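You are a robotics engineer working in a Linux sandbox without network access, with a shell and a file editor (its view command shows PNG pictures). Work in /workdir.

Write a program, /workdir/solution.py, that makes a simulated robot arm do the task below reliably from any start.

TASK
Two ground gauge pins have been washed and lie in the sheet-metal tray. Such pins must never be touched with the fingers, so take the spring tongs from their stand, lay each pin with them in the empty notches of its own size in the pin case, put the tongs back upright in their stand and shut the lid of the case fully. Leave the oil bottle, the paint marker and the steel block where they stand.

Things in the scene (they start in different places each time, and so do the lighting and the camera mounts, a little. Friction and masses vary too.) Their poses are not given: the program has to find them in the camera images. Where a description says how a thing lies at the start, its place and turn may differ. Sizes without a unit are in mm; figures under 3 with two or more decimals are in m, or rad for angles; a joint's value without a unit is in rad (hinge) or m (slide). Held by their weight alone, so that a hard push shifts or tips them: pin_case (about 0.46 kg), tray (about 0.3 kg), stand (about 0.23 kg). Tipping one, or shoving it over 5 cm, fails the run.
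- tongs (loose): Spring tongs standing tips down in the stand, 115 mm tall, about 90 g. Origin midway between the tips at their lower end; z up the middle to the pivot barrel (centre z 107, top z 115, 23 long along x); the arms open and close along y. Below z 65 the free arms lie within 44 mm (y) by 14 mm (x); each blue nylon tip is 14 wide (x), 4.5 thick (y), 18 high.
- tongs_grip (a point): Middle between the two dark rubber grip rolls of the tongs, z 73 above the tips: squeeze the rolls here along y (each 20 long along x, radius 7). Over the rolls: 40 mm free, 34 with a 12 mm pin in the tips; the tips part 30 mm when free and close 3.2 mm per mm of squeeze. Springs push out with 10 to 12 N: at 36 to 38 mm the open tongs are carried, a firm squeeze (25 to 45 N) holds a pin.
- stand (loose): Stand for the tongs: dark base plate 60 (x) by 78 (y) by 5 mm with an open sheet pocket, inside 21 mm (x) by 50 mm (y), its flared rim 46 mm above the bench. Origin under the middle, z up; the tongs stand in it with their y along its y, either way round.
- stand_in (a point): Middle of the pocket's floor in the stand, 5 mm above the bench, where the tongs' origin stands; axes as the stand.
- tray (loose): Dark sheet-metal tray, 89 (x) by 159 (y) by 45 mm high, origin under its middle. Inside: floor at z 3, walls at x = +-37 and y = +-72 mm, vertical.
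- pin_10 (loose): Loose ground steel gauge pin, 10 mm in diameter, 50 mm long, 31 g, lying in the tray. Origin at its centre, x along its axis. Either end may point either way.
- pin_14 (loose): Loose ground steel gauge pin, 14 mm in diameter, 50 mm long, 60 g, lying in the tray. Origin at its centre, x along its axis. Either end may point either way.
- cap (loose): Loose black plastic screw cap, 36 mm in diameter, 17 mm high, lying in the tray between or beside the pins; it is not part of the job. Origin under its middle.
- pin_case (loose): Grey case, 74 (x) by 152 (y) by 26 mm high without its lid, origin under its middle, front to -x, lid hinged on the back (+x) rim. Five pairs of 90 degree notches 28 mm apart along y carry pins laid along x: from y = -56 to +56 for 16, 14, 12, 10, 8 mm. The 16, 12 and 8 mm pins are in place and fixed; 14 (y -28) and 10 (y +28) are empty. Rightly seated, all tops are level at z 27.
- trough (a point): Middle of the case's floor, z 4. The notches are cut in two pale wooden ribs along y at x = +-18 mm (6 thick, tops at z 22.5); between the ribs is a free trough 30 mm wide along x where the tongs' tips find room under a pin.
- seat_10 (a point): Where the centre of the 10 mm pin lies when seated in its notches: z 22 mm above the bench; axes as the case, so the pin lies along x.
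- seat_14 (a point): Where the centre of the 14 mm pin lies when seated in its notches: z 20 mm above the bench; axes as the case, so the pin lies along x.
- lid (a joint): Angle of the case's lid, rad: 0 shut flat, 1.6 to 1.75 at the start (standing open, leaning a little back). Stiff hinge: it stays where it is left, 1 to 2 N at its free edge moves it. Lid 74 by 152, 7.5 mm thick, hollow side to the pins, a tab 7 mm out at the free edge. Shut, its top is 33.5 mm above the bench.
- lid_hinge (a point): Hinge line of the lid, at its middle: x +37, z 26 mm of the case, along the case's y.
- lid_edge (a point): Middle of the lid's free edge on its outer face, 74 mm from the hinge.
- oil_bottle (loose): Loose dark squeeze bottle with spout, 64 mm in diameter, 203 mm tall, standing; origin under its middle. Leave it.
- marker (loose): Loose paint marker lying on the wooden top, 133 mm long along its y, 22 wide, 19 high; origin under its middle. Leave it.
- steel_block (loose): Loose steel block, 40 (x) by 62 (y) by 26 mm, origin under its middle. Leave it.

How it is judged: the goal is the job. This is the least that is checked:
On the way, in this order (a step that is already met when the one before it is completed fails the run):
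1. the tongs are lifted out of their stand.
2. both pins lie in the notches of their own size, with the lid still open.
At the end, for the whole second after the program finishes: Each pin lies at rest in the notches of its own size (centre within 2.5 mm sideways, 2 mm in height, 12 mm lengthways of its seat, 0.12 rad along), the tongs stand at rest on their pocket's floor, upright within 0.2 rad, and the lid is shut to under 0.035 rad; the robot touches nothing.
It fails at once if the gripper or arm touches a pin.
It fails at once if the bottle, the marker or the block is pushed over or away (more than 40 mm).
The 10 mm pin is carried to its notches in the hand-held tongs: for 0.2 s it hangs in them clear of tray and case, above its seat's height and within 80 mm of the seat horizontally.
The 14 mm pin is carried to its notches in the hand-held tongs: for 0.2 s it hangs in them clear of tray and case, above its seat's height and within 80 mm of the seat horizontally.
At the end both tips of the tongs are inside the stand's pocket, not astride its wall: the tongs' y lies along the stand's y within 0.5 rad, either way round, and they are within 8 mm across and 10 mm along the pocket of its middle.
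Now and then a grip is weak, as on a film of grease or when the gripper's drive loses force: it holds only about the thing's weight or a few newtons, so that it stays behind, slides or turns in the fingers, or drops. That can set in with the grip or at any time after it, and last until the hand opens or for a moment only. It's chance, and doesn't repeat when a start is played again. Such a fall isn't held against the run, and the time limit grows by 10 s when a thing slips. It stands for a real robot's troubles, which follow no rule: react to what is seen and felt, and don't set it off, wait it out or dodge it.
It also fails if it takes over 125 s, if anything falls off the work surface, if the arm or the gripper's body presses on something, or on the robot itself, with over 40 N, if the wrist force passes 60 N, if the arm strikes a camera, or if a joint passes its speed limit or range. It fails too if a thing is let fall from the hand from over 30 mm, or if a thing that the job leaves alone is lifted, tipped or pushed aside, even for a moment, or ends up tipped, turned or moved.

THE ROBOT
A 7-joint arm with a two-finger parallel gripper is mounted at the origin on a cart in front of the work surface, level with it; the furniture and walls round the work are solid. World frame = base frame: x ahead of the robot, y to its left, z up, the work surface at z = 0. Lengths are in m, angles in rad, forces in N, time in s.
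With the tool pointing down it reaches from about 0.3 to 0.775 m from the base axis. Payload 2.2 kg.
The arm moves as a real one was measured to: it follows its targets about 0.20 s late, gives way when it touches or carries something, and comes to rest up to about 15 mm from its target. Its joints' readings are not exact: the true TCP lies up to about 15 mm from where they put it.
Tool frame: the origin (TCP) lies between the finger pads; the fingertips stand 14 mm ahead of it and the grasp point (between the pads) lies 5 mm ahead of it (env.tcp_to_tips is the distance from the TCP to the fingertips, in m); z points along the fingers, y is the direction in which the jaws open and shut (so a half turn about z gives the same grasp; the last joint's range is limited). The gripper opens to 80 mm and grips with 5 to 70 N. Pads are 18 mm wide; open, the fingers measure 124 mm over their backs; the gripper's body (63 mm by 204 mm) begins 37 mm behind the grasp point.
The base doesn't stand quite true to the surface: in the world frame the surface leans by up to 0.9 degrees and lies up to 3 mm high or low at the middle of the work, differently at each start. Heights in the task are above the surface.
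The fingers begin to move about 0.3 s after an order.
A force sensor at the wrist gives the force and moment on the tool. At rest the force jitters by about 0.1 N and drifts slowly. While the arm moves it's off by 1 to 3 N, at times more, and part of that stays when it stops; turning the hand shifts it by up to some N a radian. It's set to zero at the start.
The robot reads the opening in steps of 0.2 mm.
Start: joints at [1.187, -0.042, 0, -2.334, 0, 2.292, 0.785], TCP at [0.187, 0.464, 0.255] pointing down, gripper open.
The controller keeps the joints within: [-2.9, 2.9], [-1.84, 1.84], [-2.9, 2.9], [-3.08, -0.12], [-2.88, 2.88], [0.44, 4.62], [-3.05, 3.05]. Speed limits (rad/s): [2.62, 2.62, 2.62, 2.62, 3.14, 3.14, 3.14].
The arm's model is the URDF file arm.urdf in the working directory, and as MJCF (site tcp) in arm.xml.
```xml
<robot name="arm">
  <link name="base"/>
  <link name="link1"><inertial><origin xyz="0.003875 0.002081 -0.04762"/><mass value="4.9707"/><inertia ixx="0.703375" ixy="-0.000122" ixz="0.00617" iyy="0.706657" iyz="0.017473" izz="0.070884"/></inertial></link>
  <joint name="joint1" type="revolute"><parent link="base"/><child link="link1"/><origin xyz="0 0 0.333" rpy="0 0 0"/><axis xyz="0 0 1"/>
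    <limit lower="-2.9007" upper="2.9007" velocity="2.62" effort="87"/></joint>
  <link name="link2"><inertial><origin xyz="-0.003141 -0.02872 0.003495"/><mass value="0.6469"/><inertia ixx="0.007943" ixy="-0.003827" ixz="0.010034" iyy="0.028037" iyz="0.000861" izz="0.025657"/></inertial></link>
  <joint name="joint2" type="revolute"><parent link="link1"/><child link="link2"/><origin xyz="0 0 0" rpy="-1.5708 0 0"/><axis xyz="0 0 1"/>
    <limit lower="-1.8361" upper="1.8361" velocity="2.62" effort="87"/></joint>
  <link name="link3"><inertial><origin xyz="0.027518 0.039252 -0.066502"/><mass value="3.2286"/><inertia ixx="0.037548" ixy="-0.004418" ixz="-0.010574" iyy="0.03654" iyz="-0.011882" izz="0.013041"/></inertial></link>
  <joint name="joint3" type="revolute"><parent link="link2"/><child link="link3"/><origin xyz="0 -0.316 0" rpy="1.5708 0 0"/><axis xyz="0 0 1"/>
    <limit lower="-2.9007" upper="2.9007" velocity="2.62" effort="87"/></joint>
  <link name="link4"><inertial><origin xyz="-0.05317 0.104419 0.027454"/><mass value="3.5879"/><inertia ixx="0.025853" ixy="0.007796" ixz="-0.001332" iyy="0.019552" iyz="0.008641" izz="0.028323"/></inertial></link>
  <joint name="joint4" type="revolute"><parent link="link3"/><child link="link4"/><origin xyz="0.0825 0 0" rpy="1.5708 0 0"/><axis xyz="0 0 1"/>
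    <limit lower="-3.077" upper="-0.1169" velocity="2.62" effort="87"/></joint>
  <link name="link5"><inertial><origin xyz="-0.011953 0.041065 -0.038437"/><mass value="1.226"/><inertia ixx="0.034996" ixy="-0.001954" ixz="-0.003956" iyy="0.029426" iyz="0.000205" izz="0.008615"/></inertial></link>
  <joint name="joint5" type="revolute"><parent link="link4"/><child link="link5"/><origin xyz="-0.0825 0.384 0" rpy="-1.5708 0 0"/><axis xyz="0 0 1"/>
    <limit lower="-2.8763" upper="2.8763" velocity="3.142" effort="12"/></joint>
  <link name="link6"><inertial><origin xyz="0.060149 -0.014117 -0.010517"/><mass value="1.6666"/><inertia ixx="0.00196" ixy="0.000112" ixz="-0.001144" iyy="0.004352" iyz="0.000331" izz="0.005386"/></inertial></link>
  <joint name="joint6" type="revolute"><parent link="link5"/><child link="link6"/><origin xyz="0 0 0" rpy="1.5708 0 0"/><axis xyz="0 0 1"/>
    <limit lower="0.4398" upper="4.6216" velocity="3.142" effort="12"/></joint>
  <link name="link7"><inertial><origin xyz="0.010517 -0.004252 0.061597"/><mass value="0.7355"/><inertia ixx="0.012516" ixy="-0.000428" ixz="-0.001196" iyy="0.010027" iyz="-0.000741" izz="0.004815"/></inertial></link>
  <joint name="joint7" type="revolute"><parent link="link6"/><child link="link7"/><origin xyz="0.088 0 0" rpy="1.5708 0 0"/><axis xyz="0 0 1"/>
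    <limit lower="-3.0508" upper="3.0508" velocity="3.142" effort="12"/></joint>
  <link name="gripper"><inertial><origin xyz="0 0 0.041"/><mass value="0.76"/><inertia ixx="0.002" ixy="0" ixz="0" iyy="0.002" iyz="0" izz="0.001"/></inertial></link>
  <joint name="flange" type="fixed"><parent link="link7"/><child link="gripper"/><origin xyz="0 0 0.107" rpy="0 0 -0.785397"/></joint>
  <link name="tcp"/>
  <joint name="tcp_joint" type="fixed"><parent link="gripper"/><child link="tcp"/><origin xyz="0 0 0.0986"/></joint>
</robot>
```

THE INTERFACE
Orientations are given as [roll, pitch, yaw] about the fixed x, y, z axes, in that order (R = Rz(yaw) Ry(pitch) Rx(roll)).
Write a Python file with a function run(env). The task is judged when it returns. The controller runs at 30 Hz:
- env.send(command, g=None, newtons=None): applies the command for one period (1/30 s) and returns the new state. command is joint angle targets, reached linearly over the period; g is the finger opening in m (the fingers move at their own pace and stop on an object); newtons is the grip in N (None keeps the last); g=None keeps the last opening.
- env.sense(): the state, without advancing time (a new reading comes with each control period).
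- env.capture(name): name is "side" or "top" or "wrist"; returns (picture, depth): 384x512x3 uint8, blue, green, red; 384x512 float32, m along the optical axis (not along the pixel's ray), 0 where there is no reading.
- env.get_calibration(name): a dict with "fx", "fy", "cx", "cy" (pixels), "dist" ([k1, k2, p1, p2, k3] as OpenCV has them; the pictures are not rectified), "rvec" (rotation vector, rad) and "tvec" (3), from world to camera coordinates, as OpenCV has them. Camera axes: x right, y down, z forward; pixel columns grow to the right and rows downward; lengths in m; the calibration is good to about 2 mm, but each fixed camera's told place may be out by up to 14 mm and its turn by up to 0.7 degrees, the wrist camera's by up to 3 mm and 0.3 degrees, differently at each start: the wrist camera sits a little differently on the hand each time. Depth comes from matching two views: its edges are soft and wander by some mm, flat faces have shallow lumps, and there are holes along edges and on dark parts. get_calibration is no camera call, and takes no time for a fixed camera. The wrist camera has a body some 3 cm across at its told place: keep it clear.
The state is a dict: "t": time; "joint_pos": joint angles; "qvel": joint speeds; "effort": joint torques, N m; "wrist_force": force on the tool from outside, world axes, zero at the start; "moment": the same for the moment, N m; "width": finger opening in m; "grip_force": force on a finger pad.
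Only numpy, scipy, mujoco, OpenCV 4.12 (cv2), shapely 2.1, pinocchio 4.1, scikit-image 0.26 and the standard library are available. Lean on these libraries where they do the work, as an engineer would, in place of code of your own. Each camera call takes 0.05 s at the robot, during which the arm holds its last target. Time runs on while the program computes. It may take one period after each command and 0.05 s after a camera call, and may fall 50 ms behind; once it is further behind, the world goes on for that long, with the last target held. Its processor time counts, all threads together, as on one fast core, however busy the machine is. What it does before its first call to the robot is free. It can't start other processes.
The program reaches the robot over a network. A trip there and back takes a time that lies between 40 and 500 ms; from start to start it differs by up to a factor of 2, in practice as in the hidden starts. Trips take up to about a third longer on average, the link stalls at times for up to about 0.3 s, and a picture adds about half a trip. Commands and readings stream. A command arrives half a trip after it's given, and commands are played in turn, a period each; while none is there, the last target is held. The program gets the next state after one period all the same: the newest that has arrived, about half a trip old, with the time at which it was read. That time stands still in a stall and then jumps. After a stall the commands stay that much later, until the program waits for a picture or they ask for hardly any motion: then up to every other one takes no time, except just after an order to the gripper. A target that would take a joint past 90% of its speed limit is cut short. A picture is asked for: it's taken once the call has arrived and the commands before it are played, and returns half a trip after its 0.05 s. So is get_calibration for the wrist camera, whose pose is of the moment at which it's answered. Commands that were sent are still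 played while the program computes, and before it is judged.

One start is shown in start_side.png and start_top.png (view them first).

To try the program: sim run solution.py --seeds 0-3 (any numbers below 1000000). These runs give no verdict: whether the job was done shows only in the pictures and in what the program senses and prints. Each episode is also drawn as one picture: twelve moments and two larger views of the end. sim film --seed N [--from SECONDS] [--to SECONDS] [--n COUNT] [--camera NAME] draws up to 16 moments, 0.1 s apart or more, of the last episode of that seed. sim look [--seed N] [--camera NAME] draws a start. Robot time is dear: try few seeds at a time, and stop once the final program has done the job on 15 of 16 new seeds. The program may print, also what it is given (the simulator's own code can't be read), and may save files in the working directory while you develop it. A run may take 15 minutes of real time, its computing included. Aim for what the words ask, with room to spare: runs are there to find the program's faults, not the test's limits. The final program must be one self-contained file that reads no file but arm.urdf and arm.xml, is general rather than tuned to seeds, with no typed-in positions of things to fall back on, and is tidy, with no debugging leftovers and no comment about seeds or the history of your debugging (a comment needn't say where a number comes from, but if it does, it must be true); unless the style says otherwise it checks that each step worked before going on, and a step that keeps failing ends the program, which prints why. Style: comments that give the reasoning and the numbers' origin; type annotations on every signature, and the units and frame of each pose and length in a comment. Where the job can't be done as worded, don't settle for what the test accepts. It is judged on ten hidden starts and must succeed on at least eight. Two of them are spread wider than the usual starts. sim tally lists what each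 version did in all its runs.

View /workdir/start_side.png

View /workdir/start_top.png

```bash
cd /workdir; ls -la; cat arm.xml; sim --help; sim run --help; sim film --help; sim look --help; nproc; python --version
```

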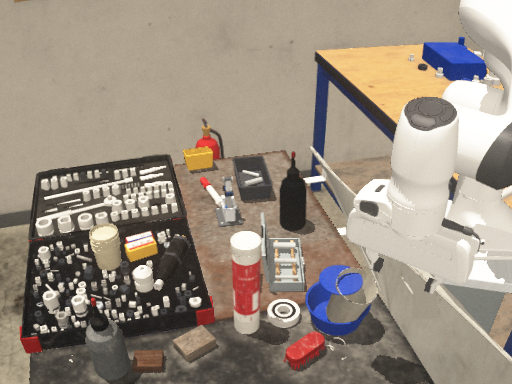

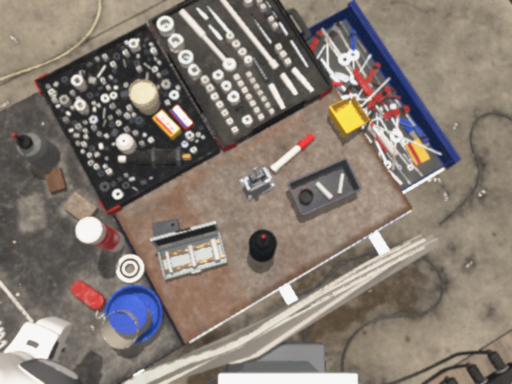

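```text
total 676
drwxr-xr-x  3 agent agent   4096 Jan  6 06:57 .
drwxr-xr-x 23 root  root    4096 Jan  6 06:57 ..
-rw-r--r--  1 agent agent   3568 Jan  1  1970 arm.urdf
-rw-r--r--  1 agent agent   2538 Jan  1  1970 arm.xml
drwxr-xr-x  2 agent agent   4096 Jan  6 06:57 pics
-rw-r--r--  1 agent agent 329020 Jan  1  1970 start_side.png
-rw-r--r--  1 agent agent 338955 Jan  1  1970 start_top.png
<mujoco model="arm">
  <compiler angle="radian" eulerseq="XYZ"/>
  <worldbody>
    <body name="link1" pos="0 0 0.333" euler="0 0 0">
      <joint name="joint1" axis="0 0 1" range="-2.9007 2.9007" armature="0.17"/>
      <inertial pos="0.003875 0.002081 -0.04762" mass="4.9707" fullinertia="0.703375 0.706657 0.070884 -0.000122 0.00617 0.017473"/>
      <body name="link2" pos="0 0 0" euler="-1.5708 0 0">
        <joint name="joint2" axis="0 0 1" range="-1.8361 1.8361" armature="0.142"/>
        <inertial pos="-0.003141 -0.02872 0.003495" mass="0.6469" fullinertia="0.007943 0.028037 0.025657 -0.003827 0.010034 0.000861"/>
        <body name="link3" pos="0 -0.316 0" euler="1.5708 0 0">
          <joint name="joint3" axis="0 0 1" range="-2.9007 2.9007" armature="0.112"/>
          <inertial pos="0.027518 0.039252 -0.066502" mass="3.2286" fullinertia="0.037548 0.03654 0.013041 -0.004418 -0.010574 -0.011882"/>
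          <body name="link4" pos="0.0825 0 0" euler="1.5708 0 0">
            <joint name="joint4" axis="0 0 1" range="-3.077 -0.1169" armature="0.115"/>
            <inertial pos="-0.05317 0.104419 0.027454" mass="3.5879" fullinertia="0.025853 0.019552 0.028323 0.007796 -0.001332 0.008641"/>
            <body name="link5" pos="-0.0825 0.384 0" euler="-1.5708 0 0">
              <joint name="joint5" axis="0 0 1" range="-2.8763 2.8763" armature="0.0456"/>
              <inertial pos="-0.011953 0.041065 -0.038437" mass="1.226" fullinertia="0.034996 0.029426 0.008615 -0.001954 -0.003956 0.000205"/>
              <body name="link6" pos="0 0 0" euler="1.5708 0 0">
                <joint name="joint6" axis="0 0 1" range="0.4398 4.6216" armature="0.0421"/>
                <inertial pos="0.060149 -0.014117 -0.010517" mass="1.6666" fullinertia="0.00196 0.004352 0.005386 0.000112 -0.001144 0.000331"/>
                <body name="link7" pos="0.088 0 0" euler="1.5708 0 0">
                  <joint name="joint7" axis="0 0 1" range="-3.0508 3.0508" armature="0.0293"/>
                  <inertial pos="0.010517 -0.004252 0.061597" mass="0.7355" fullinertia="0.012516 0.010027 0.004815 -0.000428 -0.001196 -0.000741"/>
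                  <body name="gripper" pos="0 0 0.107" euler="0 0 -0.785397">
                    <inertial pos="0 0 0.041" mass="0.76" diaginertia="0.002 0.002 0.001"/>
                    <site name="tcp" pos="0 0 0.0986"/>
                  </body>
                </body>
              </body>
            </body>
          </body>
        </body>
      </body>
    </body>
  </worldbody>
</mujoco>usage: sim [-h] {run,look,film,tally} ...

positional arguments:
  {run,look,film,tally}

options:
  -h, --help            show this help message and exit
usage: sim run [-h] [--seeds SEEDS] [--film] program

positional arguments:
  program

options:
  -h, --help     show this help message and exit
  --seeds SEEDS
  --film
usage: sim film [-h] [--seed SEED] [--from START] [--to STOP] [--n N]
                [--camera CAMERA]

options:
  -h, --help       show this help message and exit
  --seed SEED
  --from START
  --to STOP
  --n N
  --camera CAMERA
usage: sim look [-h] [--seed SEED] [--camera CAMERA]

options:
  -h, --help       show this help message and exit
  --seed SEED
  --camera CAMERA
4
Python 3.13.15
```

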